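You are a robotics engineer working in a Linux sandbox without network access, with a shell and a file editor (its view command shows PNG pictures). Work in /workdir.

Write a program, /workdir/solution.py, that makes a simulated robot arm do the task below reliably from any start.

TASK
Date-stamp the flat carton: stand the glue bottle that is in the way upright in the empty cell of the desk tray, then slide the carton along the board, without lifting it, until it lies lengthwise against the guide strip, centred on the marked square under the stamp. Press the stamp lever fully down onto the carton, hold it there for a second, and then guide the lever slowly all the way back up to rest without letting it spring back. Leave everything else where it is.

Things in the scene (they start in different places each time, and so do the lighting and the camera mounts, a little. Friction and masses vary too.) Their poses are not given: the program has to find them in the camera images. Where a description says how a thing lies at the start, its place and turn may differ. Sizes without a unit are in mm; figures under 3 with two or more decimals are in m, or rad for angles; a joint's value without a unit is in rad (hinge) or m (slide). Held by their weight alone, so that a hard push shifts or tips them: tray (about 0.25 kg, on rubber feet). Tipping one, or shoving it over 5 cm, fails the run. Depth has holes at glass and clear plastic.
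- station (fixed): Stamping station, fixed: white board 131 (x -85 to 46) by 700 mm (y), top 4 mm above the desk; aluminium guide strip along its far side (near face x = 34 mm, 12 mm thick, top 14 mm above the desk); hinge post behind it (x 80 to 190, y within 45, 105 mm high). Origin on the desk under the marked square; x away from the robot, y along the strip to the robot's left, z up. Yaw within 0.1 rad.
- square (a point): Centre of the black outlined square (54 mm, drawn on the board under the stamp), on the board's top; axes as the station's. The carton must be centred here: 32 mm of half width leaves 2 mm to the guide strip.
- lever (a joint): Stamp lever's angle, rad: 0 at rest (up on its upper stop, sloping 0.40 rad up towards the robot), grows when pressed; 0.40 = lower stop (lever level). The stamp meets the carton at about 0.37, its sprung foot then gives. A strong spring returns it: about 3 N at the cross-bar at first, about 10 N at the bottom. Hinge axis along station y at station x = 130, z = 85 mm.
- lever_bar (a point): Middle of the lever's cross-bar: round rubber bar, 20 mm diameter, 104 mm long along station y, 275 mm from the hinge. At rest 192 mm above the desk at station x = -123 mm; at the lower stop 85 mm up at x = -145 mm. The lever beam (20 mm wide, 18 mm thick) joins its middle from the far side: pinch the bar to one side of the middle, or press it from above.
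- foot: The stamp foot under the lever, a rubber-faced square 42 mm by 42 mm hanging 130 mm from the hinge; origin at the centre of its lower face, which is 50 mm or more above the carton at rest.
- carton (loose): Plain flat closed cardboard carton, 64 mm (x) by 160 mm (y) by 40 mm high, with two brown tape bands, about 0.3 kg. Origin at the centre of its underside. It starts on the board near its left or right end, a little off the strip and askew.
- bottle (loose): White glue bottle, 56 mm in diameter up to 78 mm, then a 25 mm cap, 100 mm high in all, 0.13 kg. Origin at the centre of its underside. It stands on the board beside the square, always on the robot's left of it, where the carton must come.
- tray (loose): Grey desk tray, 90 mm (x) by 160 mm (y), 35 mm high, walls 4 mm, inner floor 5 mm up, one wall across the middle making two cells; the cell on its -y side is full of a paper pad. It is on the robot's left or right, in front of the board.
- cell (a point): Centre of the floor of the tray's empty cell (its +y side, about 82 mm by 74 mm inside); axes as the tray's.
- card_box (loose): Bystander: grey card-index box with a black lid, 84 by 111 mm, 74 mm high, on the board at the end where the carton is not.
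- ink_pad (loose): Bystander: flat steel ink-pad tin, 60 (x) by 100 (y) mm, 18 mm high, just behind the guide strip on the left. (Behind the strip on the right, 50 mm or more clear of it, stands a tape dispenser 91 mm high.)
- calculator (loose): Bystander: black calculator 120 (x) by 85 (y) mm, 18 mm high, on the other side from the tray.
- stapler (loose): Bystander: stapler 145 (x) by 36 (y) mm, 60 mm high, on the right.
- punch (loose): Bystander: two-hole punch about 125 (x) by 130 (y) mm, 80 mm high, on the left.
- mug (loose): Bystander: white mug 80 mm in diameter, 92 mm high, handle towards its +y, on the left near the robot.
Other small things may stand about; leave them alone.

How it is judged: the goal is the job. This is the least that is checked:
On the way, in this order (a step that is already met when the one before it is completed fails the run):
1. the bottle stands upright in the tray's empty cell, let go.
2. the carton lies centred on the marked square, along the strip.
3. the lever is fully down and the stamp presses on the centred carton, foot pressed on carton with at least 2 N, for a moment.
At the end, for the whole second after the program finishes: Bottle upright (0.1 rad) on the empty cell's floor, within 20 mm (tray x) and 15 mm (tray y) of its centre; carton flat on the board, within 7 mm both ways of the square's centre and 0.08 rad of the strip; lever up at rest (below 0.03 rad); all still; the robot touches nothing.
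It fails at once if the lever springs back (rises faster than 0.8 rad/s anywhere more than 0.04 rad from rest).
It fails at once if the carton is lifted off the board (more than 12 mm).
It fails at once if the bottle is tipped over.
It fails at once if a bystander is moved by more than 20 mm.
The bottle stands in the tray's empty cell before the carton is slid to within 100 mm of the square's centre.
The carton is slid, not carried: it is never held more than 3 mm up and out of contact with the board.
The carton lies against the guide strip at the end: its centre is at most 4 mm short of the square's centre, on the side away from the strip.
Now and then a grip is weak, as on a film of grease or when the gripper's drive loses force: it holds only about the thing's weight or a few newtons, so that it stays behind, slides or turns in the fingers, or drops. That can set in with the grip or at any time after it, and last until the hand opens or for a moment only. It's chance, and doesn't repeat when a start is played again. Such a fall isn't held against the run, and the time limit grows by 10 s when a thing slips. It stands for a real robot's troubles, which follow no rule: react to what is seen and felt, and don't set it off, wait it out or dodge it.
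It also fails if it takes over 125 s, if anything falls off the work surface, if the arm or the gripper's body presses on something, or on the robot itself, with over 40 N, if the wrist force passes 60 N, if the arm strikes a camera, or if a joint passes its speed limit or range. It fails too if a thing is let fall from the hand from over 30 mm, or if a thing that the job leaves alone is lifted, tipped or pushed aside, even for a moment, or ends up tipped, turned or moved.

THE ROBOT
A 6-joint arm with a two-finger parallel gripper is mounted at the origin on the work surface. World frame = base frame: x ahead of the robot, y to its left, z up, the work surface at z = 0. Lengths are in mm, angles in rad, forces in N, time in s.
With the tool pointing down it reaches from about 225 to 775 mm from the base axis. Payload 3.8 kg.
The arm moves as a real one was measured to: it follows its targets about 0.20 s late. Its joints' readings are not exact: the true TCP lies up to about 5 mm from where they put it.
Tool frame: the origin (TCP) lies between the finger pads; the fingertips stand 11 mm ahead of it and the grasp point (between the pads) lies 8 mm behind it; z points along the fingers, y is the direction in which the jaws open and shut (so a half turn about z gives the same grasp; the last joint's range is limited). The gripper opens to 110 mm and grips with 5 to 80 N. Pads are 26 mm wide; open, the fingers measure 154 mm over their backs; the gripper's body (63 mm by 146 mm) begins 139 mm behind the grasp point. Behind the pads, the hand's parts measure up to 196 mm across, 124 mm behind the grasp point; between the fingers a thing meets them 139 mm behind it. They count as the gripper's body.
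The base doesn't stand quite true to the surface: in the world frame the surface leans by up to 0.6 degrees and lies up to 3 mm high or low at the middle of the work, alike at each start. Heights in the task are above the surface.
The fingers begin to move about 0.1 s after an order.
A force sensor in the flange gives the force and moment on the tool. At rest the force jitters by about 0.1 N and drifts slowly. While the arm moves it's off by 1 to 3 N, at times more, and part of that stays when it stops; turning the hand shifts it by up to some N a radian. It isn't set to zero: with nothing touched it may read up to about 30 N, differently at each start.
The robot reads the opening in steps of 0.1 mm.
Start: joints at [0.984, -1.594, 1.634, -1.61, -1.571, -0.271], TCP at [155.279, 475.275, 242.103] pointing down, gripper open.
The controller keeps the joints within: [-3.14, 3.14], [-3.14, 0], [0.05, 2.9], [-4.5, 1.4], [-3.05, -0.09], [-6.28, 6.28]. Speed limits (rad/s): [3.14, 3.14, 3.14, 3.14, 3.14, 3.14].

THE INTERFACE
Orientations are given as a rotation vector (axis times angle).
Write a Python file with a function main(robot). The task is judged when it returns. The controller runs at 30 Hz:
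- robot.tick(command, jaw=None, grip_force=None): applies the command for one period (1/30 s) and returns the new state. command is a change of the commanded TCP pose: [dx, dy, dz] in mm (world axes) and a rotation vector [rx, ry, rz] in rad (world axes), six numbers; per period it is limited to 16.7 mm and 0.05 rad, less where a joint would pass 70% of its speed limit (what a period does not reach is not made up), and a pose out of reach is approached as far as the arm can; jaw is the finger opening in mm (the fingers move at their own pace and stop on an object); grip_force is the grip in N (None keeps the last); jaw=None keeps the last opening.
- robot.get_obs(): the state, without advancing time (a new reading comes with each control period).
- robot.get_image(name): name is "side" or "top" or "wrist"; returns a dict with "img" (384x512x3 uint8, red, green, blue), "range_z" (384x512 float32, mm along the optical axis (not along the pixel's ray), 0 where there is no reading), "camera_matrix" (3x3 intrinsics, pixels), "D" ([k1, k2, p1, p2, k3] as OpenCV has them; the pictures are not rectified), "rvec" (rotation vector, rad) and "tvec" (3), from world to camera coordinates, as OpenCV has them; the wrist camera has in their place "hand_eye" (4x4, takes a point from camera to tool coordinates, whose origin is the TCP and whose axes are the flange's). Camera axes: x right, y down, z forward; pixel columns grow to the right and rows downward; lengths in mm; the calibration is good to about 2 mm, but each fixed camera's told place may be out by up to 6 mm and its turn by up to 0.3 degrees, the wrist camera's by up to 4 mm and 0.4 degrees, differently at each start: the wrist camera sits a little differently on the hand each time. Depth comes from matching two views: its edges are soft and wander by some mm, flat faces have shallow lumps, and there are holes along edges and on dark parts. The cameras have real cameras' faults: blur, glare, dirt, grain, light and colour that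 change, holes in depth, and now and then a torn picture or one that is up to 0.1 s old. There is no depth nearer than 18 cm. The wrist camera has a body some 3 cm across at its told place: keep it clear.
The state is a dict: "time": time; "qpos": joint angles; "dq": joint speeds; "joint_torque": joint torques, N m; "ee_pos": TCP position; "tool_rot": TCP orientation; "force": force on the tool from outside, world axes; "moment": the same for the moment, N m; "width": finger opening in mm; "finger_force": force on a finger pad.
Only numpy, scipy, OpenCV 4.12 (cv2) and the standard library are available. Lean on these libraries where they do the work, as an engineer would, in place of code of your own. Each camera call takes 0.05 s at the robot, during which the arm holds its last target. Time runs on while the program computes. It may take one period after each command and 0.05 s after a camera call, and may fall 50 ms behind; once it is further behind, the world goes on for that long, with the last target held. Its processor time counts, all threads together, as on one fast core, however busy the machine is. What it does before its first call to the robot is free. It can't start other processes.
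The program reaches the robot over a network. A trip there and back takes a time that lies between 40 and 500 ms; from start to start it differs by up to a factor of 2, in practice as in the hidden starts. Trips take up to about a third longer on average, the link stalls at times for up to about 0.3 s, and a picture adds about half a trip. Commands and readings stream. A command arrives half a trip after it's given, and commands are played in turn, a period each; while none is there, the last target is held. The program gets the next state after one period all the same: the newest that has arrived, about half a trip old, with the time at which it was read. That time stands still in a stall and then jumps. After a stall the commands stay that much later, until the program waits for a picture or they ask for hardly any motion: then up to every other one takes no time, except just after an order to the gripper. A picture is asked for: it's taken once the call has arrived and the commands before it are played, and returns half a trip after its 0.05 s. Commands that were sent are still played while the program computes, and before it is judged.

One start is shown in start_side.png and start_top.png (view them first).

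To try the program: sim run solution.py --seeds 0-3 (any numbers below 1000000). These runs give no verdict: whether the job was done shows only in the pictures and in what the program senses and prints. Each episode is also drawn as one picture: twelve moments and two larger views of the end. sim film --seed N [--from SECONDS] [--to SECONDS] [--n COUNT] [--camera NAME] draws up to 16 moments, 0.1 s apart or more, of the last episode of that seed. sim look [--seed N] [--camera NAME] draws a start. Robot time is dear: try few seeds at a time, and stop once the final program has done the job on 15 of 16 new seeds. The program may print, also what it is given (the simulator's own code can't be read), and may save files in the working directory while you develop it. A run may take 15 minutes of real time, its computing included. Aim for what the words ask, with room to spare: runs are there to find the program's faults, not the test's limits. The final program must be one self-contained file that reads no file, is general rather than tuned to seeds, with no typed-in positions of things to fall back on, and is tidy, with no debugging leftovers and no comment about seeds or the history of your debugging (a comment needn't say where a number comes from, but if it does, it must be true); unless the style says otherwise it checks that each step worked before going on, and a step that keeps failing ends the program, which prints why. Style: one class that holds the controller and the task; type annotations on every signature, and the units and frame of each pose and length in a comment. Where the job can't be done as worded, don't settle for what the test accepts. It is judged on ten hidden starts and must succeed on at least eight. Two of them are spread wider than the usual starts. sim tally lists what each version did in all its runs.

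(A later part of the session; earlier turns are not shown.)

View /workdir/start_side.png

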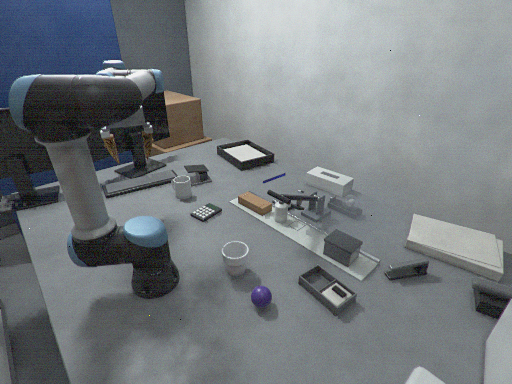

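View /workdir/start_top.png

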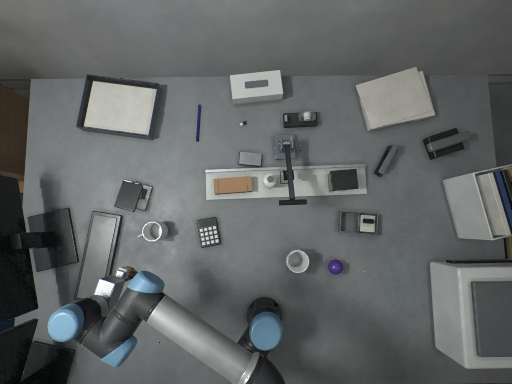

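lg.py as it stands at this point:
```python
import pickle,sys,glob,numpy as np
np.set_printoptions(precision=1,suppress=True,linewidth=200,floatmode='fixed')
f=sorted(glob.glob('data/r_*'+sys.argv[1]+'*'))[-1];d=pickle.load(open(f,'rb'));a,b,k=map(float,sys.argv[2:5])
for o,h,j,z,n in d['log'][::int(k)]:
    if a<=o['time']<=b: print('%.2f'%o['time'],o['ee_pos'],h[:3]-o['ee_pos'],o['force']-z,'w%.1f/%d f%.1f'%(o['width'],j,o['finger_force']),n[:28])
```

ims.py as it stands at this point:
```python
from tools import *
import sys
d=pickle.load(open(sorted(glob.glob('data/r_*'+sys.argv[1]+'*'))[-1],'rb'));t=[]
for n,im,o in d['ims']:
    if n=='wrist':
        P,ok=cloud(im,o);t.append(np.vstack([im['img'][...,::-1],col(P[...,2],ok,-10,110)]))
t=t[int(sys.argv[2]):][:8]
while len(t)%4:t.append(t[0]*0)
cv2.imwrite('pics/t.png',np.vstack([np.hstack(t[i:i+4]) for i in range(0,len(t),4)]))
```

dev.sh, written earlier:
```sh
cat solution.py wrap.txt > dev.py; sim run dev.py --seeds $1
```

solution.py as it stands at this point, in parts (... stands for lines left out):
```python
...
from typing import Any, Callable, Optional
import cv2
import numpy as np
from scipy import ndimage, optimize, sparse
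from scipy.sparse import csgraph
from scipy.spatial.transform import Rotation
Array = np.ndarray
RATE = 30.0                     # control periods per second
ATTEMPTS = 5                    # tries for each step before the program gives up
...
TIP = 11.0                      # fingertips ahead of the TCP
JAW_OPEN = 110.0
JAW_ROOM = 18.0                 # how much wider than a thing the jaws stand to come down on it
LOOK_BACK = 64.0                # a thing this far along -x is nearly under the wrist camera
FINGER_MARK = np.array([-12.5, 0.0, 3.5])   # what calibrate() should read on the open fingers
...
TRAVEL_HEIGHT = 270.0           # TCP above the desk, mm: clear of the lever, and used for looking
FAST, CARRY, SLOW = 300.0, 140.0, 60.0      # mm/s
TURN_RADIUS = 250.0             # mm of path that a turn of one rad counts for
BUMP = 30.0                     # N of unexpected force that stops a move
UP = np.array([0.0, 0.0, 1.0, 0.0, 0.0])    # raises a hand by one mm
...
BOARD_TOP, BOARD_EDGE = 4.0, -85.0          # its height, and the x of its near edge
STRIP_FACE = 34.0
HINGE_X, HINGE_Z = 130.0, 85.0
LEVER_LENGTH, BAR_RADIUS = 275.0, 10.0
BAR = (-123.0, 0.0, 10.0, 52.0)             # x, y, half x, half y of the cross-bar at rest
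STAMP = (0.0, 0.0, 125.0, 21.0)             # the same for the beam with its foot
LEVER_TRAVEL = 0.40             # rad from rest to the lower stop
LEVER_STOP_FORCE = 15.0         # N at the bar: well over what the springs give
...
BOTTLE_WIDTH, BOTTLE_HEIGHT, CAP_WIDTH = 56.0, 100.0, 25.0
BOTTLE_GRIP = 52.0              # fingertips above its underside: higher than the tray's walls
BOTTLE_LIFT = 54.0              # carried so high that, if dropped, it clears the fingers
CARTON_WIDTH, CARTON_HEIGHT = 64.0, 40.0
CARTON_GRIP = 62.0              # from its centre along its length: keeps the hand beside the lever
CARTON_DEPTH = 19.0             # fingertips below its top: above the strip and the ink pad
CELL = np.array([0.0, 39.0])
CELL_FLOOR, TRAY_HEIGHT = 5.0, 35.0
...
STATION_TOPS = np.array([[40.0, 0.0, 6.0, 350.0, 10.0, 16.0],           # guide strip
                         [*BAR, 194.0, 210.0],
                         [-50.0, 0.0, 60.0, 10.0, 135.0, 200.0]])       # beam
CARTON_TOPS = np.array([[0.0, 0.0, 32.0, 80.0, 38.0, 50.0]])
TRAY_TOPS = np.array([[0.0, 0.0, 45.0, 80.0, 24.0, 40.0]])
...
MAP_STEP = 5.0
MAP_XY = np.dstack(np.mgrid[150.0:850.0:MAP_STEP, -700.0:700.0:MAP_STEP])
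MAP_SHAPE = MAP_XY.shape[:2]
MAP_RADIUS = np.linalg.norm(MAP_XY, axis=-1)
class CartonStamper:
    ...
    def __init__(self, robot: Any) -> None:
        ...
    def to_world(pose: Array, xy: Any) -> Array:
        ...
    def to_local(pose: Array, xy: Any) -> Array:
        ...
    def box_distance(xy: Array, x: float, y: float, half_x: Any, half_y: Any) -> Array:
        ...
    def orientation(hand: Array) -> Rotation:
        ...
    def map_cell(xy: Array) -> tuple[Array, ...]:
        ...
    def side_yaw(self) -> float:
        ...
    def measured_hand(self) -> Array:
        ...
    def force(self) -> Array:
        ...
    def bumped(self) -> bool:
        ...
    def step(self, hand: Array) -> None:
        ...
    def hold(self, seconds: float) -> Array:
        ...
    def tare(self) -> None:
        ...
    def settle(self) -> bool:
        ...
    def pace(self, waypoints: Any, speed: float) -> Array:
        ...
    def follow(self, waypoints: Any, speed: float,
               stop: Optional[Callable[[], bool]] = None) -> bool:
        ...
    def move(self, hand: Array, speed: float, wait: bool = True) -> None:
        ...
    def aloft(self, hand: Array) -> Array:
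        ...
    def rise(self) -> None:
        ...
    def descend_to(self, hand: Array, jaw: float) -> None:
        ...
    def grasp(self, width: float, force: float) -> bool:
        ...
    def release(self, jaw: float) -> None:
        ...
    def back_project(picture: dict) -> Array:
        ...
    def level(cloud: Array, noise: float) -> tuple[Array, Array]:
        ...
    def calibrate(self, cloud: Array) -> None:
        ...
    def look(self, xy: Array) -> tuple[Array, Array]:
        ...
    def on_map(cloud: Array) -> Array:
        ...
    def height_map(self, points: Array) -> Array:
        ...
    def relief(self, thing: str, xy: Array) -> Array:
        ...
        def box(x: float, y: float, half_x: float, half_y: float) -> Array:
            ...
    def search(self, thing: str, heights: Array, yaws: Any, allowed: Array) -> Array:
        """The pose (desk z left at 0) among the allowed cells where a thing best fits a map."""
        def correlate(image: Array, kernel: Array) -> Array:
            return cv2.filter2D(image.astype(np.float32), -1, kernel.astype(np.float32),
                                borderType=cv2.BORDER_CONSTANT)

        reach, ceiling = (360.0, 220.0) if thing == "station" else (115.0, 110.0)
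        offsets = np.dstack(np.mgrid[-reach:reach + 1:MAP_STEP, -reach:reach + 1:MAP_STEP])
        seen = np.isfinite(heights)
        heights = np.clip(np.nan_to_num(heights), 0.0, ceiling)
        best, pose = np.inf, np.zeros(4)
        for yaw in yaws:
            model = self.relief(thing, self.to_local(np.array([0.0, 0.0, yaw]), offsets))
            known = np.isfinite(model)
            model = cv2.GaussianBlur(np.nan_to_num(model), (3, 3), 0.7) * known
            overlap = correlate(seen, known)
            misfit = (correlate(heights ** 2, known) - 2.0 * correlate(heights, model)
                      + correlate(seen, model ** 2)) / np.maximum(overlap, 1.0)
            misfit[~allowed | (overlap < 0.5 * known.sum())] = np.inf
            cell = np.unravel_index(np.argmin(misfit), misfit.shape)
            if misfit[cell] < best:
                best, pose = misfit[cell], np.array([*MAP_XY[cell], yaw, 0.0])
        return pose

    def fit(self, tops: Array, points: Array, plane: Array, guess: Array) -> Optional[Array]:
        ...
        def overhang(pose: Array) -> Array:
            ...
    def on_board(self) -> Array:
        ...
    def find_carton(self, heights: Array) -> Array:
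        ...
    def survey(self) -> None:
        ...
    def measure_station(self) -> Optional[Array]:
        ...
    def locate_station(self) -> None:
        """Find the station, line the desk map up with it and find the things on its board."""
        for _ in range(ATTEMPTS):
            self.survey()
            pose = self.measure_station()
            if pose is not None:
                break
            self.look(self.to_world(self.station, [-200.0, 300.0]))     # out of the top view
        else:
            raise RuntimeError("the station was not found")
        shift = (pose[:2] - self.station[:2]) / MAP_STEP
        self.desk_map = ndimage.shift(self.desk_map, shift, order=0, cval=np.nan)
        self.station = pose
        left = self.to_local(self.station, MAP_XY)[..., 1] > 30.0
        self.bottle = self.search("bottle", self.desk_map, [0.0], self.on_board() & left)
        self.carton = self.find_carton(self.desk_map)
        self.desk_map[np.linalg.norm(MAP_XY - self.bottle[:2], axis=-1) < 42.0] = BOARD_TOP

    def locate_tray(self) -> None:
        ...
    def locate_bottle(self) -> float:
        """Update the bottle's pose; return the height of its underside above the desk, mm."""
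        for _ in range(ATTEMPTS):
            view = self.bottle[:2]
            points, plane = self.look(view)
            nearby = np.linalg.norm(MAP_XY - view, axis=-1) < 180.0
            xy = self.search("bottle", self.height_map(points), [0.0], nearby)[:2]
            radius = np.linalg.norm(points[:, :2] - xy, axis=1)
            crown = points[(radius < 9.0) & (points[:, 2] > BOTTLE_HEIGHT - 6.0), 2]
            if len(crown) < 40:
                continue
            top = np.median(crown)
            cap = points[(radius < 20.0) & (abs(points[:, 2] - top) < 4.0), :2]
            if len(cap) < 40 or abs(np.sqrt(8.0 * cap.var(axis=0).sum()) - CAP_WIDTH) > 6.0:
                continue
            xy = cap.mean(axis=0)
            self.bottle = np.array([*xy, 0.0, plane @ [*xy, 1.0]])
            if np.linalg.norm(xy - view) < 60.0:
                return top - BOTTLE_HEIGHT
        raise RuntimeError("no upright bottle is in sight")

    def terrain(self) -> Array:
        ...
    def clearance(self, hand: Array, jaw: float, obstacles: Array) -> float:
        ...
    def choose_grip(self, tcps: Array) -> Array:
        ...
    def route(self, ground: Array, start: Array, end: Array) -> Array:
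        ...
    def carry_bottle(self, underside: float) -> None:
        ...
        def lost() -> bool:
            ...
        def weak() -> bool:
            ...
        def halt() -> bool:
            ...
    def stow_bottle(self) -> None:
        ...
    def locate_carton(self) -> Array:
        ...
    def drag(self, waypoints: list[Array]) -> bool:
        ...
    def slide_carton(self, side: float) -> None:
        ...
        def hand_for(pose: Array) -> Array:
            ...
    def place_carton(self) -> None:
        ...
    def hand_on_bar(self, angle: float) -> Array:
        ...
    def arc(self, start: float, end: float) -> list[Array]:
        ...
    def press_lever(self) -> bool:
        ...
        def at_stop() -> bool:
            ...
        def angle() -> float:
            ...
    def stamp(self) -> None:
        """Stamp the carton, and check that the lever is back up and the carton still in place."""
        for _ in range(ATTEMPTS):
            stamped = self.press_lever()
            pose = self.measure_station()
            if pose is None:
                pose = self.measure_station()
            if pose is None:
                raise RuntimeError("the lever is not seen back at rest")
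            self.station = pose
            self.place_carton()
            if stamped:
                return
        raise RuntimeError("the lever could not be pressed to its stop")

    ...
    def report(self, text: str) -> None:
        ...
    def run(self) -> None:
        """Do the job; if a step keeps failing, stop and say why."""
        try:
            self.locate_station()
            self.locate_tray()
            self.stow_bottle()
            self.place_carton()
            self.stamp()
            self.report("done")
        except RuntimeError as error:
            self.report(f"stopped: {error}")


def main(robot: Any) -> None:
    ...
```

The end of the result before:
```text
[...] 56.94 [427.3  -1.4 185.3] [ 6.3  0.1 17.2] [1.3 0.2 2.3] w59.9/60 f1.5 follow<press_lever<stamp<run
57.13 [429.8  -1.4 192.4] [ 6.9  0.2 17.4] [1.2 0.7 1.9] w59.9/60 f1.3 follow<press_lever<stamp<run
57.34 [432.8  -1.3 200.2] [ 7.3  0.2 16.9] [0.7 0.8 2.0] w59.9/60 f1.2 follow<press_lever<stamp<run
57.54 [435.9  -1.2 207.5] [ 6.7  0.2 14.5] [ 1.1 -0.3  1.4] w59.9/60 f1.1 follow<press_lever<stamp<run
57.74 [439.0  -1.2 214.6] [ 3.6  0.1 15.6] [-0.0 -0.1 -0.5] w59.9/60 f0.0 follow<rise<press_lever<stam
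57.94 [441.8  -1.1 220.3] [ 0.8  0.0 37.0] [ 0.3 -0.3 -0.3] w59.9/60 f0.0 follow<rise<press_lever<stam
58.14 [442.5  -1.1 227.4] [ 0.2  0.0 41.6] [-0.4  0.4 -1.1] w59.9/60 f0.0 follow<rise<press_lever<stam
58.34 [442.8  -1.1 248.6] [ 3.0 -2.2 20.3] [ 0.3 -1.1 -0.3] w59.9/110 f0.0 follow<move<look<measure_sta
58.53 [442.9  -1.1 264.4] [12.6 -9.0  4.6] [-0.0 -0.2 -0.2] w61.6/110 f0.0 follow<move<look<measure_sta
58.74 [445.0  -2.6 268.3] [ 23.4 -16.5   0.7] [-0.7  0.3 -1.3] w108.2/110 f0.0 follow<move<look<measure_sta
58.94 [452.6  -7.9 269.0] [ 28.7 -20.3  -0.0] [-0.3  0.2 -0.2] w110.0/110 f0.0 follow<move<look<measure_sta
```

```bash
cd /workdir; python3 - <<'E'
s=open('solution.py').read()
s=s.replace('''            self.station = pose
            self.place_carton()
            if stamped:
                return
''','''            self.place_carton()
            if stamped:
                return
            self.station = pose
''')
open('solution.py','w').write(s)
E
bash dev.sh 10-13
```

```text
seed 10: ran (31.87 s, 1.04 s of it while the program computed)
  peaks (forces smoothed over 0.04 s; joint_speed as a share of its limit): {'wrist_N': 15.22, 'joint_speed': 0.28}
  printed:
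     11.5 s  bottle [269.3 337.3] mm from the cell, 4.3 mm up
     30.4 s  stopped: no upright bottle is in sight
    data/r_15306_579_-23.pkl station [ 5.7998e+02 -2.3430e+01 -4.0000e-02 -3.4100e+00] tray [ 3.2342e+02 -3.1522e+02  2.0000e-02 -5.7600e+00] mount [4.  3.4 2.2]
seed 11: ran (29.47 s, 1.11 s of it while the program computed)
  peaks (forces smoothed over 0.04 s; joint_speed as a share of its limit): {'wrist_N': 15.26, 'joint_speed': 0.29}
  printed:
     10.5 s  bottle [156.8 314.2] mm from the cell, 4.4 mm up
     28.0 s  stopped: no upright bottle is in sight
    data/r_15304_543_-97.pkl station [ 5.4316e+02 -9.7930e+01 -6.0000e-02 -4.1400e+00] tray [ 3.5612e+02 -3.6117e+02 -2.0000e-02 -6.9600e+00] mount [ 5.1 -0.6  2.7]
seed 12: ran (68.35 s, 1.38 s of it while the program computed)
  peaks (forces smoothed over 0.04 s; joint_speed as a share of its limit): {'wrist_N': 23.3, 'joint_speed': 0.33}
  printed:
     12.0 s  bottle [-44.  542.1] mm from the cell, 3.8 mm up
     29.6 s  bottle [-0.5 -0.9] mm from the cell, 4.3 mm up
     32.0 s  carton at -25.2, -223.2 mm, -0.151 rad from the square
     45.2 s  carton at 2.2, 0.5 mm, 0.004 rad from the square
     57.7 s  lever held at 0.426 rad with 22.5 N
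     66.5 s  carton at 1.0, 0.3 mm, 0.002 rad from the square
     66.5 s  done
    data/r_15342_522_153.pkl station [ 5.2289e+02  1.5318e+02 -4.0000e-02  1.7000e-01] tray [ 5.0719e+02 -3.2589e+02 -9.0000e-02 -3.1800e+00] mount [ 0.5  1.3 -1.1]
seed 13: ran (62.95 s, 1.32 s of it while the program computed)
  peaks (forces smoothed over 0.04 s; joint_speed as a share of its limit): {'wrist_N': 22.1, 'joint_speed': 0.35}
  printed:
     11.4 s  bottle [223.8 366.8] mm from the cell, 3.6 mm up
     26.8 s  bottle [ 0.  -0.8] mm from the cell, 4.1 mm up
     28.9 s  carton at -31.7, -185.3 mm, -0.170 rad from the square
     40.5 s  carton at 1.5, 0.0 mm, 0.003 rad from the square
     52.8 s  lever held at 0.425 rad with 21.3 N
     61.3 s  carton at 0.5, -0.1 mm, 0.007 rad from the square
     61.3 s  done
    data/r_15337_584_-18.pkl station [ 5.8496e+02 -1.8500e+01 -3.0000e-02 -4.6000e-01] tray [ 3.8350e+02 -3.3994e+02  7.0000e-02 -3.2800e+00] mount [ 1.7 -1.5 -0.5]
seed 10 drawn, picture: /workdir/pics/film_13_10.png
seed 11 drawn, picture: /workdir/pics/film_13_11.png
seed 12 drawn, picture: /workdir/pics/film_13_12.png
seed 13 drawn, picture: /workdir/pics/film_13_13.png
4 run
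```

```bash
cd /workdir; python3 lg.py 579_-23 14.5 24 4; echo; python3 lg.py 543_-97 17 22 4; python3 ims.py 579_-23 0
```

View /workdir/pics/t.png

```text
14.62 [584.7  66.7  65.0] [-0.0  0.0 -0.3] [ 0.4  0.2 -0.4] w74.0/74 f0.0 hold<tare<descend_to<carry_b
14.76 [584.7  66.7  64.7] [ 0.0  0.0 -0.1] [0.1 0.0 0.0] w74.0/42 f0.0 grasp<carry_bottle<stow_bott
14.90 [584.8  66.7  64.7] [-0.0 -0.0 -0.1] [0.2 0.2 0.1] w74.0/42 f0.0 grasp<carry_bottle<stow_bott
15.03 [584.7  66.7  64.7] [-0.0 -0.0 -0.0] [0.0 0.1 0.1] w74.0/42 f0.0 grasp<carry_bottle<stow_bott
15.16 [584.8  66.7  64.7] [-0.0 -0.0 -0.0] [3.3 0.3 1.2] w54.6/42 f4.6 grasp<carry_bottle<stow_bott
15.30 [584.8  66.7  64.7] [-0.0  0.0 -0.0] [-0.1  0.3  0.1] w53.7/42 f14.0 grasp<carry_bottle<stow_bott
15.43 [584.8  66.7  64.7] [-0.0  0.0  0.1] [-0.0  0.1  0.2] w53.7/42 f14.0 follow<carry_bottle<stow_bot
15.57 [584.8  66.7  64.7] [-0.0 -0.0  4.1] [-0.0  0.1  0.2] w53.7/42 f14.0 follow<carry_bottle<stow_bot
15.70 [584.8  66.7  64.7] [-0.0  0.0 11.9] [0.2 0.3 0.1] w53.7/42 f14.0 follow<carry_bottle<stow_bot
15.83 [584.6  66.7  64.8] [ 0.1 -0.0 19.7] [ 0.4  0.2 -1.8] w53.7/42 f14.0 follow<carry_bottle<stow_bot
15.96 [584.6  66.7  67.1] [ 0.2 -0.0 25.4] [ 0.1 -0.1 -1.9] w53.7/42 f14.0 follow<carry_bottle<stow_bot
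16.10 [584.6  66.7  73.2] [ 0.1 -0.0 27.2] [ 0.6 -0.5 -1.6] w53.7/42 f14.0 follow<carry_bottle<stow_bot
16.23 [584.7  66.7  80.6] [ 0.1 -0.0 27.8] [ 0.7 -0.2 -1.0] w53.7/42 f14.0 follow<carry_bottle<stow_bot
16.35 [584.7  66.7  87.4] [ 0.0 -0.0 26.3] [ 0.4 -0.4 -1.8] w53.7/42 f14.0 follow<carry_bottle<stow_bot
16.50 [584.7  66.7  96.3] [-1.1 -0.1 18.1] [ 0.7  0.1 -1.9] w53.7/42 f14.0 follow<carry_bottle<stow_bot
16.62 [584.8  66.7 103.8] [-10.4  -0.9  10.6] [ 0.1  0.2 -1.5] w53.7/42 f14.0 follow<carry_bottle<stow_bot
16.75 [584.8  66.7 109.8] [-26.5   5.4   4.4] [ 0.2 -0.1 -1.1] w53.7/42 f14.0 follow<carry_bottle<stow_bot
16.89 [583.9  66.5 113.1] [-42.7  12.5   1.1] [ 0.6 -0.1 -1.3] w53.7/42 f14.0 follow<carry_bottle<stow_bot
17.01 [579.2  66.3 113.8] [-56.3  15.2   0.2] [ 1.2 -0.2 -1.6] w53.7/42 f14.0 follow<carry_bottle<stow_bot
17.17 [565.0  70.0 114.2] [-60.3  15.0  -0.2] [-0.4 -0.0 -0.6] w53.7/42 f14.0 follow<carry_bottle<stow_bot
17.28 [551.3  75.2 114.2] [-64.8  13.4  -0.4] [-0.2  0.5 -0.9] w53.7/42 f14.0 follow<carry_bottle<stow_bot
17.43 [532.9  79.6 114.2] [-64.8  10.4  -0.4] [ 1.6 -0.7 -0.6] w53.7/42 f14.0 follow<carry_bottle<stow_bot
17.55 [516.0  82.9 114.2] [-66.5   7.1  -0.5] [ 0.8  0.4 -2.0] w53.7/42 f14.0 follow<carry_bottle<stow_bot
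17.69 [496.7  86.6 114.1] [-65.7   3.4  -0.5] [-0.5  0.2 -1.8] w53.7/42 f14.0 follow<carry_bottle<stow_bot
17.83 [477.2  88.9 114.0] [-64.7   1.1  -0.5] [ 0.9  0.9 -0.7] w53.7/42 f14.0 follow<carry_bottle<stow_bot
17.97 [458.7  89.7 113.9] [-64.8   0.2  -0.6] [ 0.9 -0.4 -0.7] w53.7/42 f14.0 follow<carry_bottle<stow_bot
18.09 [441.4  89.9 113.9] [-65.5  -3.5  -0.6] [ 0.7  0.2 -1.4] w53.7/42 f14.0 follow<carry_bottle<stow_bot
18.23 [421.7  90.0 113.8] [-60.7 -14.4  -0.6] [ 0.8 -0.6 -1.6] w53.7/42 f14.0 follow<carry_bottle<stow_bot
18.37 [403.2  89.8 113.7] [-55.5 -27.2  -0.6] [ 0.4  0.3 -1.2] w53.7/42 f14.0 follow<carry_bottle<stow_bot
18.50 [385.0  87.3 113.6] [-49.9 -38.2  -0.6] [ 0.1 -0.4 -2.2] w53.7/42 f14.0 follow<carry_bottle<stow_bot
18.63 [368.9  79.5 113.5] [-42.5 -46.6  -0.6] [-0.2  0.6 -2.7] w53.7/42 f14.0 follow<carry_bottle<stow_bot
18.77 [354.8  68.1 113.4] [-29.7 -53.6  -0.6] [-0.3  0.7 -1.9] w53.7/42 f14.0 follow<carry_bottle<stow_bot
18.89 [342.5  56.0 113.3] [-17.5 -60.1  -0.6] [-0.4  0.9 -1.3] w53.7/42 f14.0 follow<carry_bottle<stow_bot
19.02 [332.3  41.2 113.1] [ -7.3 -63.8  -0.5] [-0.3  1.2 -1.5] w53.7/42 f14.0 follow<carry_bottle<stow_bot
19.17 [327.3  23.1 113.0] [ -2.3 -64.2  -0.5] [-1.1  1.0 -1.9] w53.7/42 f14.0 follow<carry_bottle<stow_bot
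19.30 [325.9   5.1 112.8] [ -0.9 -64.8  -0.4] [-0.4  0.8 -1.2] w53.7/42 f14.0 follow<carry_bottle<stow_bot
19.43 [325.5 -13.2 112.7] [ -0.5 -64.9  -0.4] [ 0.3  0.7 -0.5] w53.7/42 f14.0 follow<carry_bottle<stow_bot
19.56 [325.4 -30.5 112.5] [ -0.4 -66.2  -0.3] [ 0.2  0.1 -1.5] w53.7/42 f14.0 follow<carry_bottle<stow_bot
19.69 [325.3 -49.0 112.4] [ -0.3 -66.2  -0.3] [ 0.6  1.1 -1.0] w53.7/42 f14.0 follow<carry_bottle<stow_bot
19.83 [325.3 -68.7 112.3] [ -0.3 -65.1  -0.3] [ 0.2  0.7 -0.1] w53.7/42 f14.0 follow<carry_bottle<stow_bot
19.97 [325.3 -87.2 112.2] [ -0.3 -65.1  -0.4] [-0.1 -0.4 -1.0] w53.7/42 f14.0 follow<carry_bottle<stow_bot
20.09 [ 325.3 -104.5  112.1] [ -0.3 -66.0   2.1] [ 0.0  0.7 -3.0] w53.7/42 f14.0 follow<carry_bottle<stow_bot
20.23 [ 325.3 -123.1  112.1] [ -0.3 -65.5   6.2] [-0.7  0.4 -1.6] w53.7/42 f14.0 follow<carry_bottle<stow_bot
20.37 [ 325.3 -142.7  112.0] [ -0.3 -64.2   7.6] [ 1.2 -0.2 -2.4] w53.7/42 f14.0 follow<carry_bottle<stow_bot
20.50 [ 325.3 -161.1  113.4] [ -0.3 -64.5   6.1] [ 1.4  0.4 -1.2] w53.7/42 f14.0 follow<carry_bottle<stow_bot
20.63 [ 325.3 -179.3  116.5] [ -0.3 -64.8   2.9] [ 0.3 -0.0 -2.1] w53.7/42 f14.0 follow<carry_bottle<stow_bot
20.77 [ 325.3 -197.6  118.7] [ -0.3 -64.7   0.6] [ 0.6  0.1 -2.4] w53.7/42 f14.0 follow<carry_bottle<stow_bot
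20.89 [ 325.2 -214.9  119.3] [ -2.1 -58.8  -0.1] [-0.3 -0.4 -1.5] w53.7/42 f14.0 follow<carry_bottle<stow_bot
21.02 [ 325.2 -233.4  119.4] [ -2.6 -42.9  -0.4] [ 0.3  0.4 -0.8] w53.7/42 f14.0 follow<carry_bottle<stow_bot
21.17 [ 325.1 -252.6  119.4] [ -2.5 -23.7  -4.2] [ 0.6  0.2 -1.5] w53.7/42 f14.0 follow<carry_bottle<stow_bot
21.30 [ 323.9 -266.5  119.3] [ -1.3  -9.8 -11.8] [ 0.4 -0.1 -1.5] w53.7/42 f14.0 follow<carry_bottle<stow_bot
21.43 [ 323.0 -273.2  118.9] [ -0.4  -3.0 -19.3] [ 0.3  0.1 -1.7] w53.7/42 f14.0 follow<carry_bottle<stow_bot
21.56 [ 322.8 -275.4  116.7] [ -0.2  -0.9 -24.9] [ 0.4  0.5 -0.7] w53.7/42 f14.0 follow<carry_bottle<stow_bot
21.68 [ 322.6 -275.9  111.8] [ -0.0  -0.3 -27.8] [ 0.1  0.4 -0.9] w53.7/42 f14.0 follow<carry_bottle<stow_bot
21.83 [ 322.6 -276.1  103.3] [  0.0  -0.1 -27.2] [ 0.4 -0.1 -1.7] w53.7/42 f14.0 follow<carry_bottle<stow_bot
21.97 [ 322.6 -276.2   95.6] [ -0.0  -0.1 -25.9] [ 0.2 -0.4 -1.2] w53.7/42 f14.0 follow<carry_bottle<stow_bot
22.10 [ 322.6 -276.2   87.8] [ -0.0  -0.0 -19.6] [-0.0 -0.4 -0.9] w53.7/42 f14.0 follow<carry_bottle<stow_bot
22.23 [ 322.6 -276.2   80.0] [ -0.0  -0.1 -12.7] [ 0.3  0.2 -1.5] w53.7/42 f14.0 follow<carry_bottle<stow_bot
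22.37 [ 322.6 -276.1   73.2] [ 0.0 -0.1 -7.5] [ 0.2  0.0 -0.8] w53.7/42 f14.0 follow<carry_bottle<stow_bot
22.49 [ 322.5 -276.1   69.8] [ 0.1 -0.1 -5.6] [ 0.4  0.0 -1.1] w53.7/42 f14.0 follow<carry_bottle<stow_bot
22.63 [ 322.5 -276.1   67.9] [ 0.1 -0.1 -5.3] [ 0.1 -0.3 -1.2] w53.7/42 f14.0 follow<carry_bottle<stow_bot
22.77 [ 322.6 -276.1   66.4] [ 0.0 -0.1 -5.0] [ 0.4 -0.1 -1.2] w53.7/42 f14.0 follow<carry_bottle<stow_bot
22.89 [ 322.6 -276.1   65.0] [ 0.0 -0.1 -3.8] [-0.0  0.1 -1.0] w53.7/42 f14.0 settle<carry_bottle<stow_bot
23.03 [ 322.6 -276.1   63.3] [ 0.0 -0.1 -2.1] [-0.2  0.1 -0.7] w53.7/42 f14.0 settle<carry_bottle<stow_bot
23.16 [ 322.6 -276.3   62.3] [-0.0  0.1 -1.1] [-1.6  1.7  7.6] w53.7/42 f14.0 settle<carry_bottle<stow_bot
23.29 [ 322.8 -276.5   62.0] [-0.2  0.3 -0.8] [-2.3  3.0 13.2] w53.7/74 f14.0 release<carry_bottle<stow_bo
23.43 [ 322.8 -276.6   62.0] [-0.2  0.4 -0.7] [-2.7  3.2 14.3] w53.7/74 f14.0 release<carry_bottle<stow_bo
23.57 [ 322.8 -276.6   61.9] [-0.2  0.4 -0.7] [-2.4  3.4 14.9] w53.7/74 f14.0 release<carry_bottle<stow_bo
23.70 [ 322.6 -276.3   61.4] [-0.0  0.0 -0.2] [ 0.3  0.4 -0.2] w69.3/74 f0.0 release<carry_bottle<stow_bo
23.82 [ 322.6 -276.2   61.3] [-0.0 -0.0  3.6] [ 0.3 -0.1 -0.2] w73.7/74 f0.0 follow<rise<release<carry_bo
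23.97 [ 322.6 -276.2   61.3] [ 0.0  0.0 19.9] [ 0.0 -0.1 -0.1] w74.0/74 f0.0 follow<rise<release<carry_bo

17.10 [351.2  32.4 112.5] [-31.1 -36.7  -0.6] [ 0.0 -0.0 -1.7] w53.7/42 f14.0 follow<carry_bottle<stow_bot
17.24 [334.8  23.7 112.3] [-14.8 -46.4  -0.6] [ 0.1  1.0 -1.0] w53.7/42 f14.0 follow<carry_bottle<stow_bot
17.37 [325.8  10.7 112.1] [ -5.8 -51.8  -0.5] [-0.7  1.0 -1.3] w53.7/42 f14.0 follow<carry_bottle<stow_bot
17.49 [322.1  -5.0 111.9] [ -1.0 -54.5  -0.4] [ 0.4  0.3 -1.2] w53.7/42 f14.0 follow<carry_bottle<stow_bot
17.63 [320.8 -24.0 111.7] [  3.4 -53.7  -0.2] [ 0.8 -0.3 -1.5] w53.7/42 f14.0 follow<carry_bottle<stow_bot
17.77 [320.7 -42.2 111.5] [  4.3 -53.9  -0.2] [ 0.6 -0.1 -0.6] w53.7/42 f14.0 follow<carry_bottle<stow_bot
17.90 [322.3 -60.5 111.5] [  2.7 -54.1  -0.3] [-0.0  0.1  0.2] w53.7/42 f14.0 follow<carry_bottle<stow_bot
18.03 [324.2 -78.7 111.4] [  0.8 -54.3  -0.3] [ 0.5 -0.2 -1.3] w53.7/42 f14.0 follow<carry_bottle<stow_bot
18.17 [324.9 -97.1 111.3] [  0.1 -54.4  -0.3] [-0.1 -0.2 -1.2] w53.7/42 f14.0 follow<carry_bottle<stow_bot
18.30 [ 325.2 -115.6  111.2] [ -0.2 -54.4  -0.3] [-0.2 -0.4 -1.9] w53.7/42 f14.0 follow<carry_bottle<stow_bot
18.43 [ 325.3 -134.0  111.1] [  1.2 -54.3  -0.3] [-0.1 -0.2 -2.3] w53.7/42 f14.0 follow<carry_bottle<stow_bot
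18.57 [ 325.3 -152.4  111.0] [  9.9 -51.9  -0.0] [-0.1  0.3 -1.0] w53.7/42 f14.0 follow<carry_bottle<stow_bot
18.71 [ 325.7 -172.0  110.9] [ 21.1 -46.4   3.1] [ 0.3  0.5 -1.8] w53.7/42 f14.0 follow<carry_bottle<stow_bot
18.83 [ 329.1 -188.5  110.9] [ 25.1 -46.2   6.7] [-0.2  0.1 -0.6] w53.7/42 f14.0 follow<carry_bottle<stow_bot
18.97 [ 337.3 -204.3  112.1] [ 17.7 -48.8   6.3] [-0.6  0.6 -1.1] w53.7/42 f14.0 follow<carry_bottle<stow_bot
19.10 [ 346.7 -219.5  114.7] [  8.3 -52.0   3.6] [ 0.6  0.7 -1.7] w53.7/42 f14.0 follow<carry_bottle<stow_bot
19.23 [ 352.4 -236.3  117.2] [  2.6 -53.7   1.0] [ 1.1  0.2 -1.0] w53.7/42 f14.0 follow<carry_bottle<stow_bot
19.37 [ 354.4 -254.2  118.0] [  0.6 -53.9   0.1] [ 0.3 -0.1 -1.5] w53.7/42 f14.0 follow<carry_bottle<stow_bot
19.51 [ 355.0 -273.7  118.2] [  1.5 -45.9  -0.2] [ 0.1  0.2 -1.9] w53.7/42 f14.0 follow<carry_bottle<stow_bot
19.64 [ 355.2 -292.1  118.2] [  1.8 -30.1  -0.3] [ 0.7 -0.3 -1.3] w53.7/42 f14.0 follow<carry_bottle<stow_bot
19.76 [ 355.6 -306.3  118.1] [  1.3 -15.9  -4.1] [ 0.8 -0.5 -1.9] w53.7/42 f14.0 follow<carry_bottle<stow_bot
19.90 [ 356.4 -317.0  117.9] [  0.5  -5.1 -11.6] [ 0.7 -1.1 -1.5] w53.7/42 f14.0 follow<carry_bottle<stow_bot
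20.03 [ 356.8 -320.8  116.7] [  0.1  -1.4 -18.3] [ 0.7 -0.3 -1.3] w53.7/42 f14.0 follow<carry_bottle<stow_bot
20.17 [ 356.9 -321.9  112.1] [  0.0  -0.3 -21.5] [ 0.8  0.0 -1.4] w53.7/42 f14.0 follow<carry_bottle<stow_bot
20.30 [ 356.9 -322.1  105.3] [ -0.0  -0.1 -22.6] [ 0.4  0.0 -1.0] w53.7/42 f14.0 follow<carry_bottle<stow_bot
20.43 [ 356.9 -322.2   97.7] [  0.0   0.0 -22.9] [ 0.8 -0.4 -1.2] w53.7/42 f14.0 follow<carry_bottle<stow_bot
20.56 [ 356.9 -322.2   90.4] [  0.0   0.0 -21.9] [ 0.2 -0.0 -1.1] w53.7/42 f14.0 follow<carry_bottle<stow_bot
20.70 [ 356.9 -322.2   82.2] [  0.0   0.1 -15.2] [ 0.3  0.0 -1.3] w53.7/42 f14.0 follow<carry_bottle<stow_bot
20.83 [ 356.9 -322.2   74.6] [ 0.0 -0.0 -8.6] [ 0.5 -0.2 -1.1] w53.7/42 f14.0 follow<carry_bottle<stow_bot
20.97 [ 356.8 -322.1   69.5] [ 0.1 -0.1 -5.0] [ 0.1  0.3 -1.2] w53.7/42 f14.0 follow<carry_bottle<stow_bot
21.10 [ 356.9 -322.2   67.4] [ 0.0 -0.0 -4.4] [ 0.1  0.4 -1.2] w53.7/42 f14.0 follow<carry_bottle<stow_bot
21.23 [ 356.9 -322.2   65.9] [ 0.0 -0.0 -4.5] [ 0.6 -0.0 -0.7] w53.7/42 f14.0 follow<carry_bottle<stow_bot
21.37 [ 356.9 -322.2   64.3] [ 0.0 -0.0 -4.1] [ 0.6 -0.2 -0.9] w53.7/42 f14.0 follow<carry_bottle<stow_bot
21.50 [ 356.9 -322.1   62.7] [ 0.0 -0.0 -2.7] [ 0.8 -0.1 -1.1] w53.7/42 f14.0 settle<carry_bottle<stow_bot
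21.63 [ 356.9 -322.2   61.4] [ 0.0  0.1 -1.3] [-0.9  1.0  5.2] w53.7/42 f14.0 settle<carry_bottle<stow_bot
21.77 [ 357.1 -322.6   61.0] [-0.2  0.4 -1.0] [-2.0  2.7 12.4] w53.7/74 f14.0 release<carry_bottle<stow_bo
21.90 [ 357.2 -322.7   60.9] [-0.3  0.6 -0.9] [-1.9  3.0 14.2] w53.7/74 f14.0 release<carry_bottle<stow_bo
```

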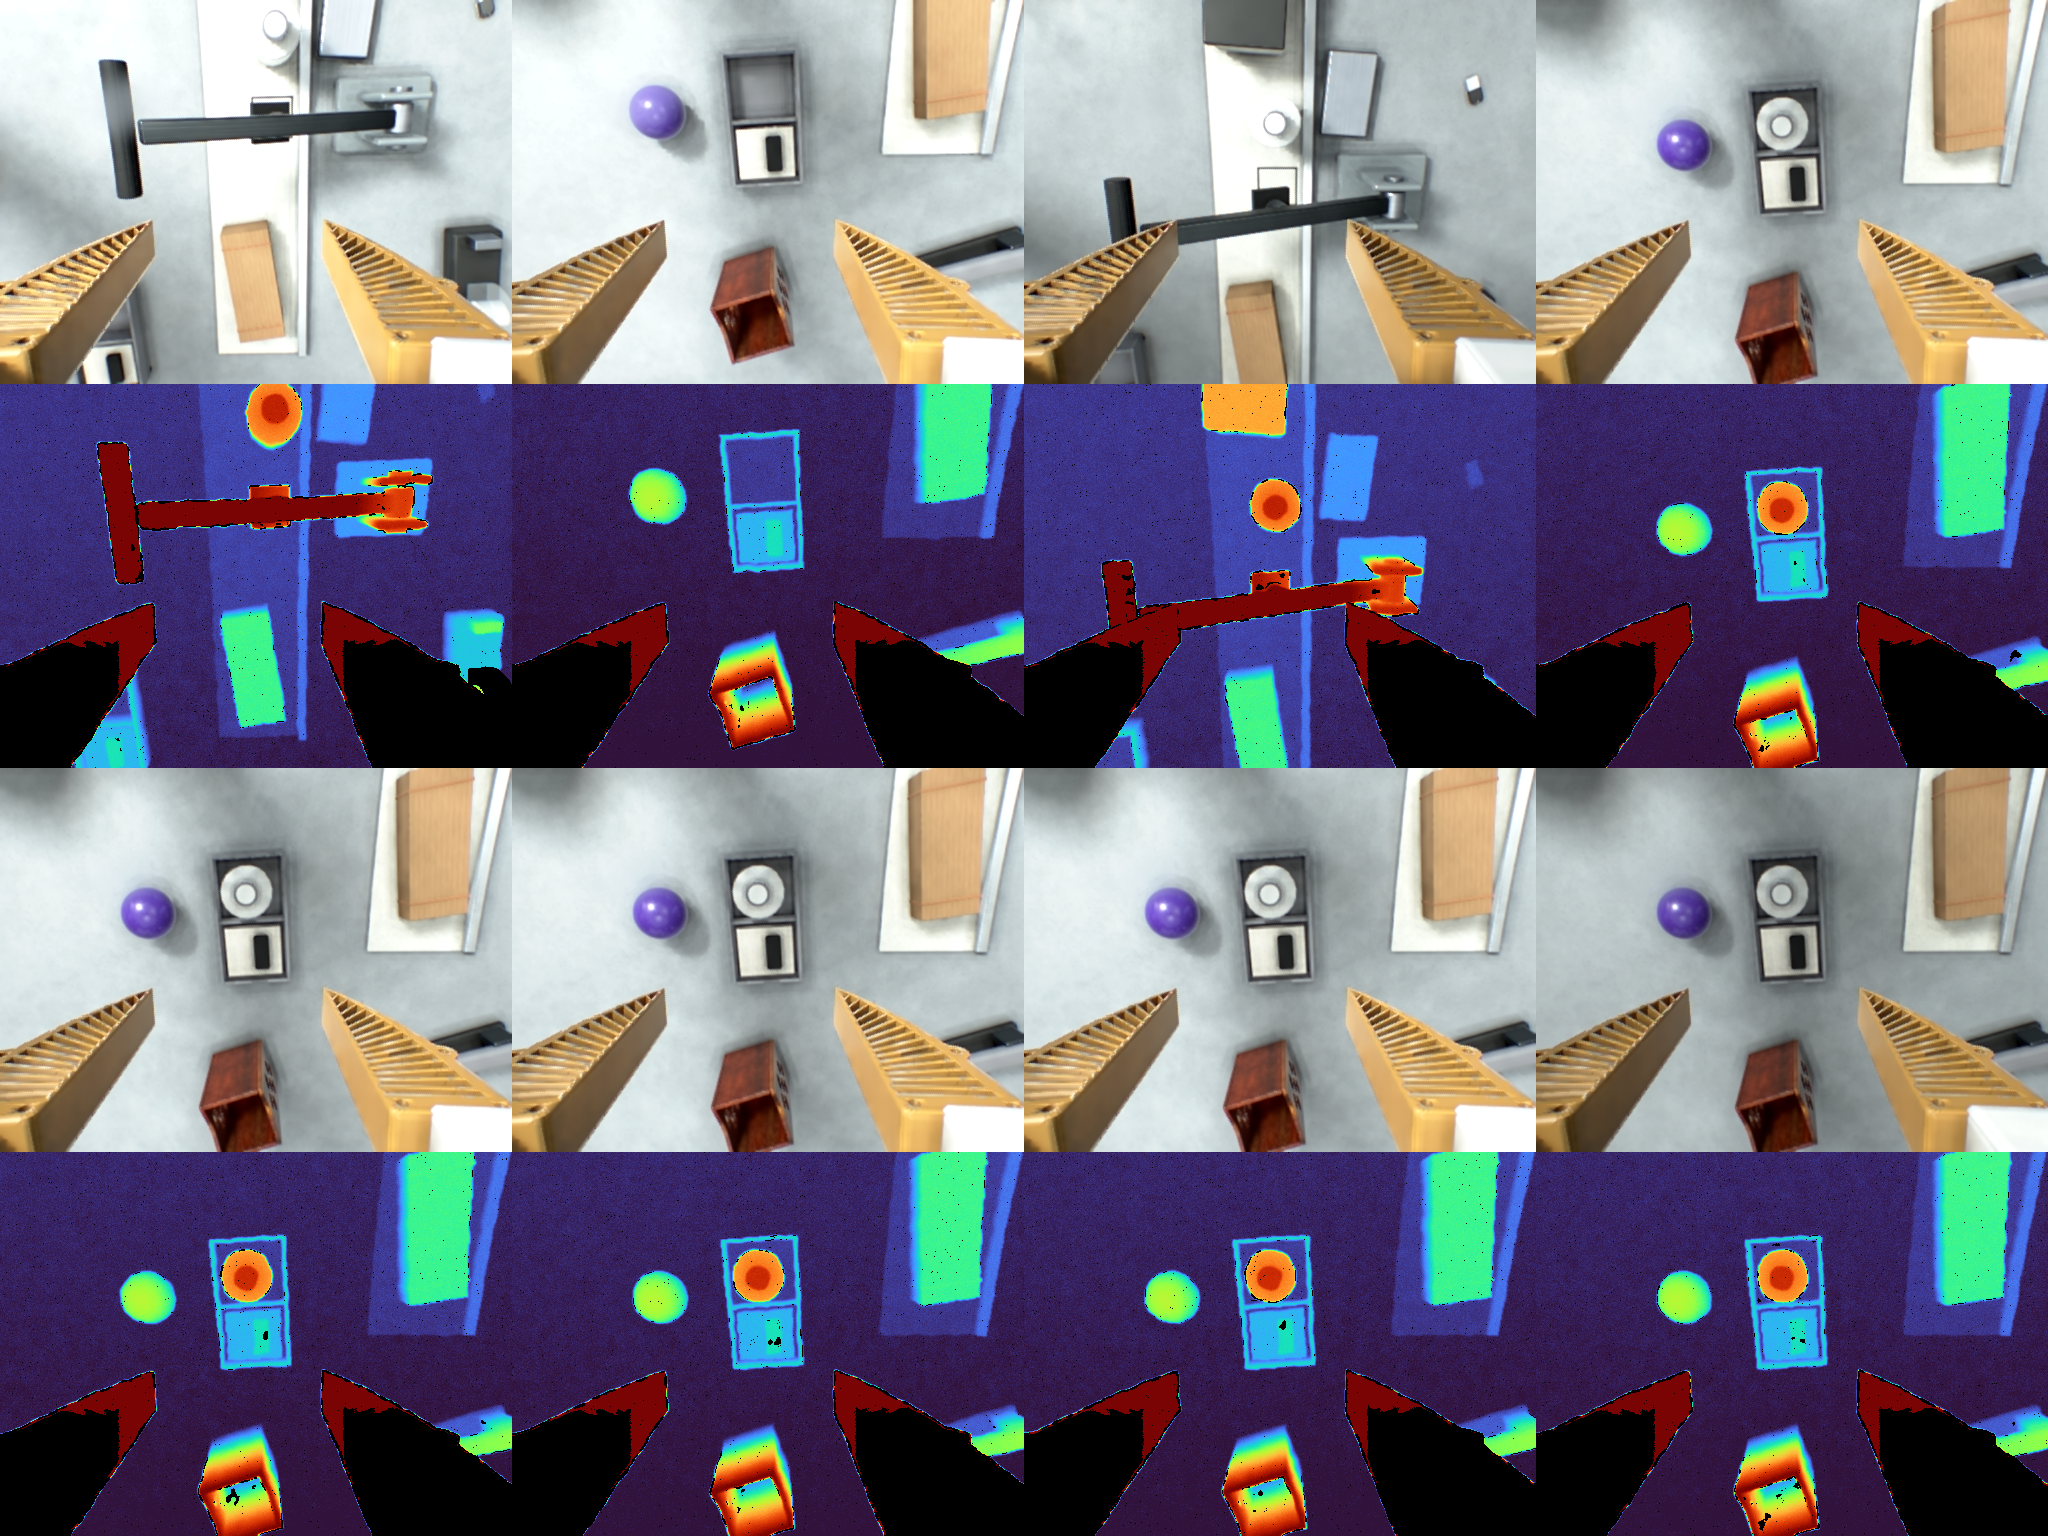

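```bash
cd /workdir; python3 - <<'E'
s=open('solution.py').read()
s=s.replace('''            nearby = np.linalg.norm(MAP_XY - view, axis=-1) < 180.0
            xy = self.search("bottle", self.height_map(points), [0.0], nearby)[:2]
''','''            heights = self.height_map(points)
            cap_high = (heights > BOTTLE_HEIGHT - 6.0) & (heights < BOTTLE_HEIGHT + 50.0)
            xy = self.search("bottle", heights, [0.0], cap_high)[:2]
''')
open('solution.py','w').write(s)
E
cat > replay.py <<'E'
import pickle,glob,sys,numpy as np
np.set_printoptions(precision=1,suppress=True,linewidth=200)
exec(open('solution.py').read().replace("        return pose\n\n    def fit","        self.best=best**.5\n        return pose\n\n    def fit"))
class Fake:
    def get_obs(s): return s.o
    def get_image(s,n): return s.im
for f in sorted(glob.glob('data/r_*'))[1:]:
    d=pickle.load(open(f,'rb'));r=Fake();r.o=d['ims'][0][2];c=CartonStamper(r);c.rise=c.move=lambda *a,**k:0;c.station=d['station'];c.tray=d['tray'];print(f)
    for i,(n,im,o) in enumerate(d['ims']):
        if n!='wrist' or i>6: continue
        r.im,r.o=im,o;p,pl=c.look(np.zeros(2));H=c.height_map(p);al=(H>94)&(H<150)
        if not al.any(): continue
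        xy=c.search('bottle',H,[0.],al)[:2];b=c.best;q=c.search('bottle',H,[0.],al&(np.linalg.norm(MAP_XY-xy,axis=-1)>40))[:2];b2=c.best
        c.bottle=np.r_[xy,0,0]
        try:u=c.locate_bottle()
        except RuntimeError:u=np.nan
        print('  ',i,'%.1f/%.1f'%(b,b2),'u %.1f'%u,'station',c.to_local(c.station,c.bottle[:2]),'cell',c.to_local(c.tray,c.bottle[:2])-CELL)
E
python3 replay.py
```

```text
data/r_14315_558_1.pkl
   2 23.6/44.3 u 3.6 station [-30.2  59.5] cell [ 191.1 -319.7]
   4 22.0/45.1 u 3.9 station [-29.3  59.6] cell [ 192.1 -319.7]
   5 24.6/47.4 u 4.0 station [-248.   363.1] cell [-0.7  0.9]
   6 46.7/55.7 u nan station [-226.8 -546.4] cell [ -55.  -907.2]
data/r_14487_588_136.pkl
   2 20.5/44.9 u 3.7 station [ 2.7 91.7] cell [ 263.8 -128.7]
   3 24.4/38.4 u nan station [-6.4 93.4] cell [ 254.9 -126.2]
   4 23.1/45.2 u 3.8 station [ 3.5 92.1] cell [ 264.6 -128.3]
   5 22.3/43.8 u 3.9 station [ 0.1 91.9] cell [ 261.2 -128.2]
   6 21.2/45.6 u 3.8 station [-0.3 92.3] cell [ 260.9 -127.8]
data/r_14693_564_-27.pkl
   2 23.5/45.0 u 4.1 station [-28.1  87. ] cell [211.2 366.6]
   3 52.4/inf u nan station [  73.2 -544.4] cell [ 271.5 -270. ]
   4 21.7/45.1 u 4.0 station [-25.9  87.9] cell [213.5 367.3]
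data/r_15243_559_1.pkl
   2 24.0/44.5 u 3.7 station [-30.9  59.5] cell [ 191.1 -319.6]
   4 21.8/44.4 u 3.9 station [-30.1  59.4] cell [ 191.9 -319.9]
   5 23.3/44.3 u 4.2 station [-248.9  363.7] cell [-0.7  1.6]
   6 47.3/55.2 u nan station [-227.2 -551.6] cell [ -55.4 -912.3]
data/r_15304_543_-97.pkl
   2 22.9/45.6 u 4.2 station [-29.5  85.1] cell [155.6 314.3]
   3 57.9/inf u nan station [  75.5 -458.3] cell [ 237.9 -232.9]
   4 21.8/45.3 u 4.4 station [-28.3  85. ] cell [156.8 314.2]
   5 24.4/39.6 u 4.6 station [-171.  -236.8] cell [ 0.9 -1.4]
   6 24.4/inf u 4.7 station [-170.9 -236.2] cell [ 1.  -0.8]
data/r_15306_579_-23.pkl
   2 24.7/45.0 u 4.1 station [-0.7 89.9] cell [267.7 337.2]
   3 43.8/45.4 u nan station [-287.6 -519.6] cell [ -57.9 -252.6]
   4 19.8/46.9 u 4.3 station [ 0.8 90.3] cell [269.2 337.4]
   5 24.6/42.3 u 4.7 station [-247.2 -265.1] cell [-1.2 -1.3]
   6 24.6/39.9 u 4.6 station [-246.8 -264.9] cell [-0.7 -1.1]
data/r_15337_584_-18.pkl
   2 20.9/45.1 u 3.8 station [-10.1  97.7] cell [222.6 365.9]
   4 19.6/40.6 u 3.6 station [-9.  98.7] cell [223.8 366.8]
   5 22.6/52.4 u 4.1 station [-196.7 -288.5] cell [ 0.  -0.8]
   6 27.5/inf u 3.9 station [-193.6 -289.3] cell [ 3.  -1.8]
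data/r_15342_522_153.pkl
   2 18.8/34.5 u 3.9 station [-11.  102.6] cell [-45.1 541.3]
   3 39.2/54.5 u nan station [-162.9 -735.5] cell [-153.3 -303.5]
   4 20.9/41.4 u 3.8 station [ -9.9 103.3] cell [-44.  542.1]
   5 22.9/41.6 u 4.3 station [   5.4 -441.3] cell [-0.6 -0.9]
   6 29.5/inf u 3.8 station [   7.8 -438.7] cell [1.7 1.8]
```

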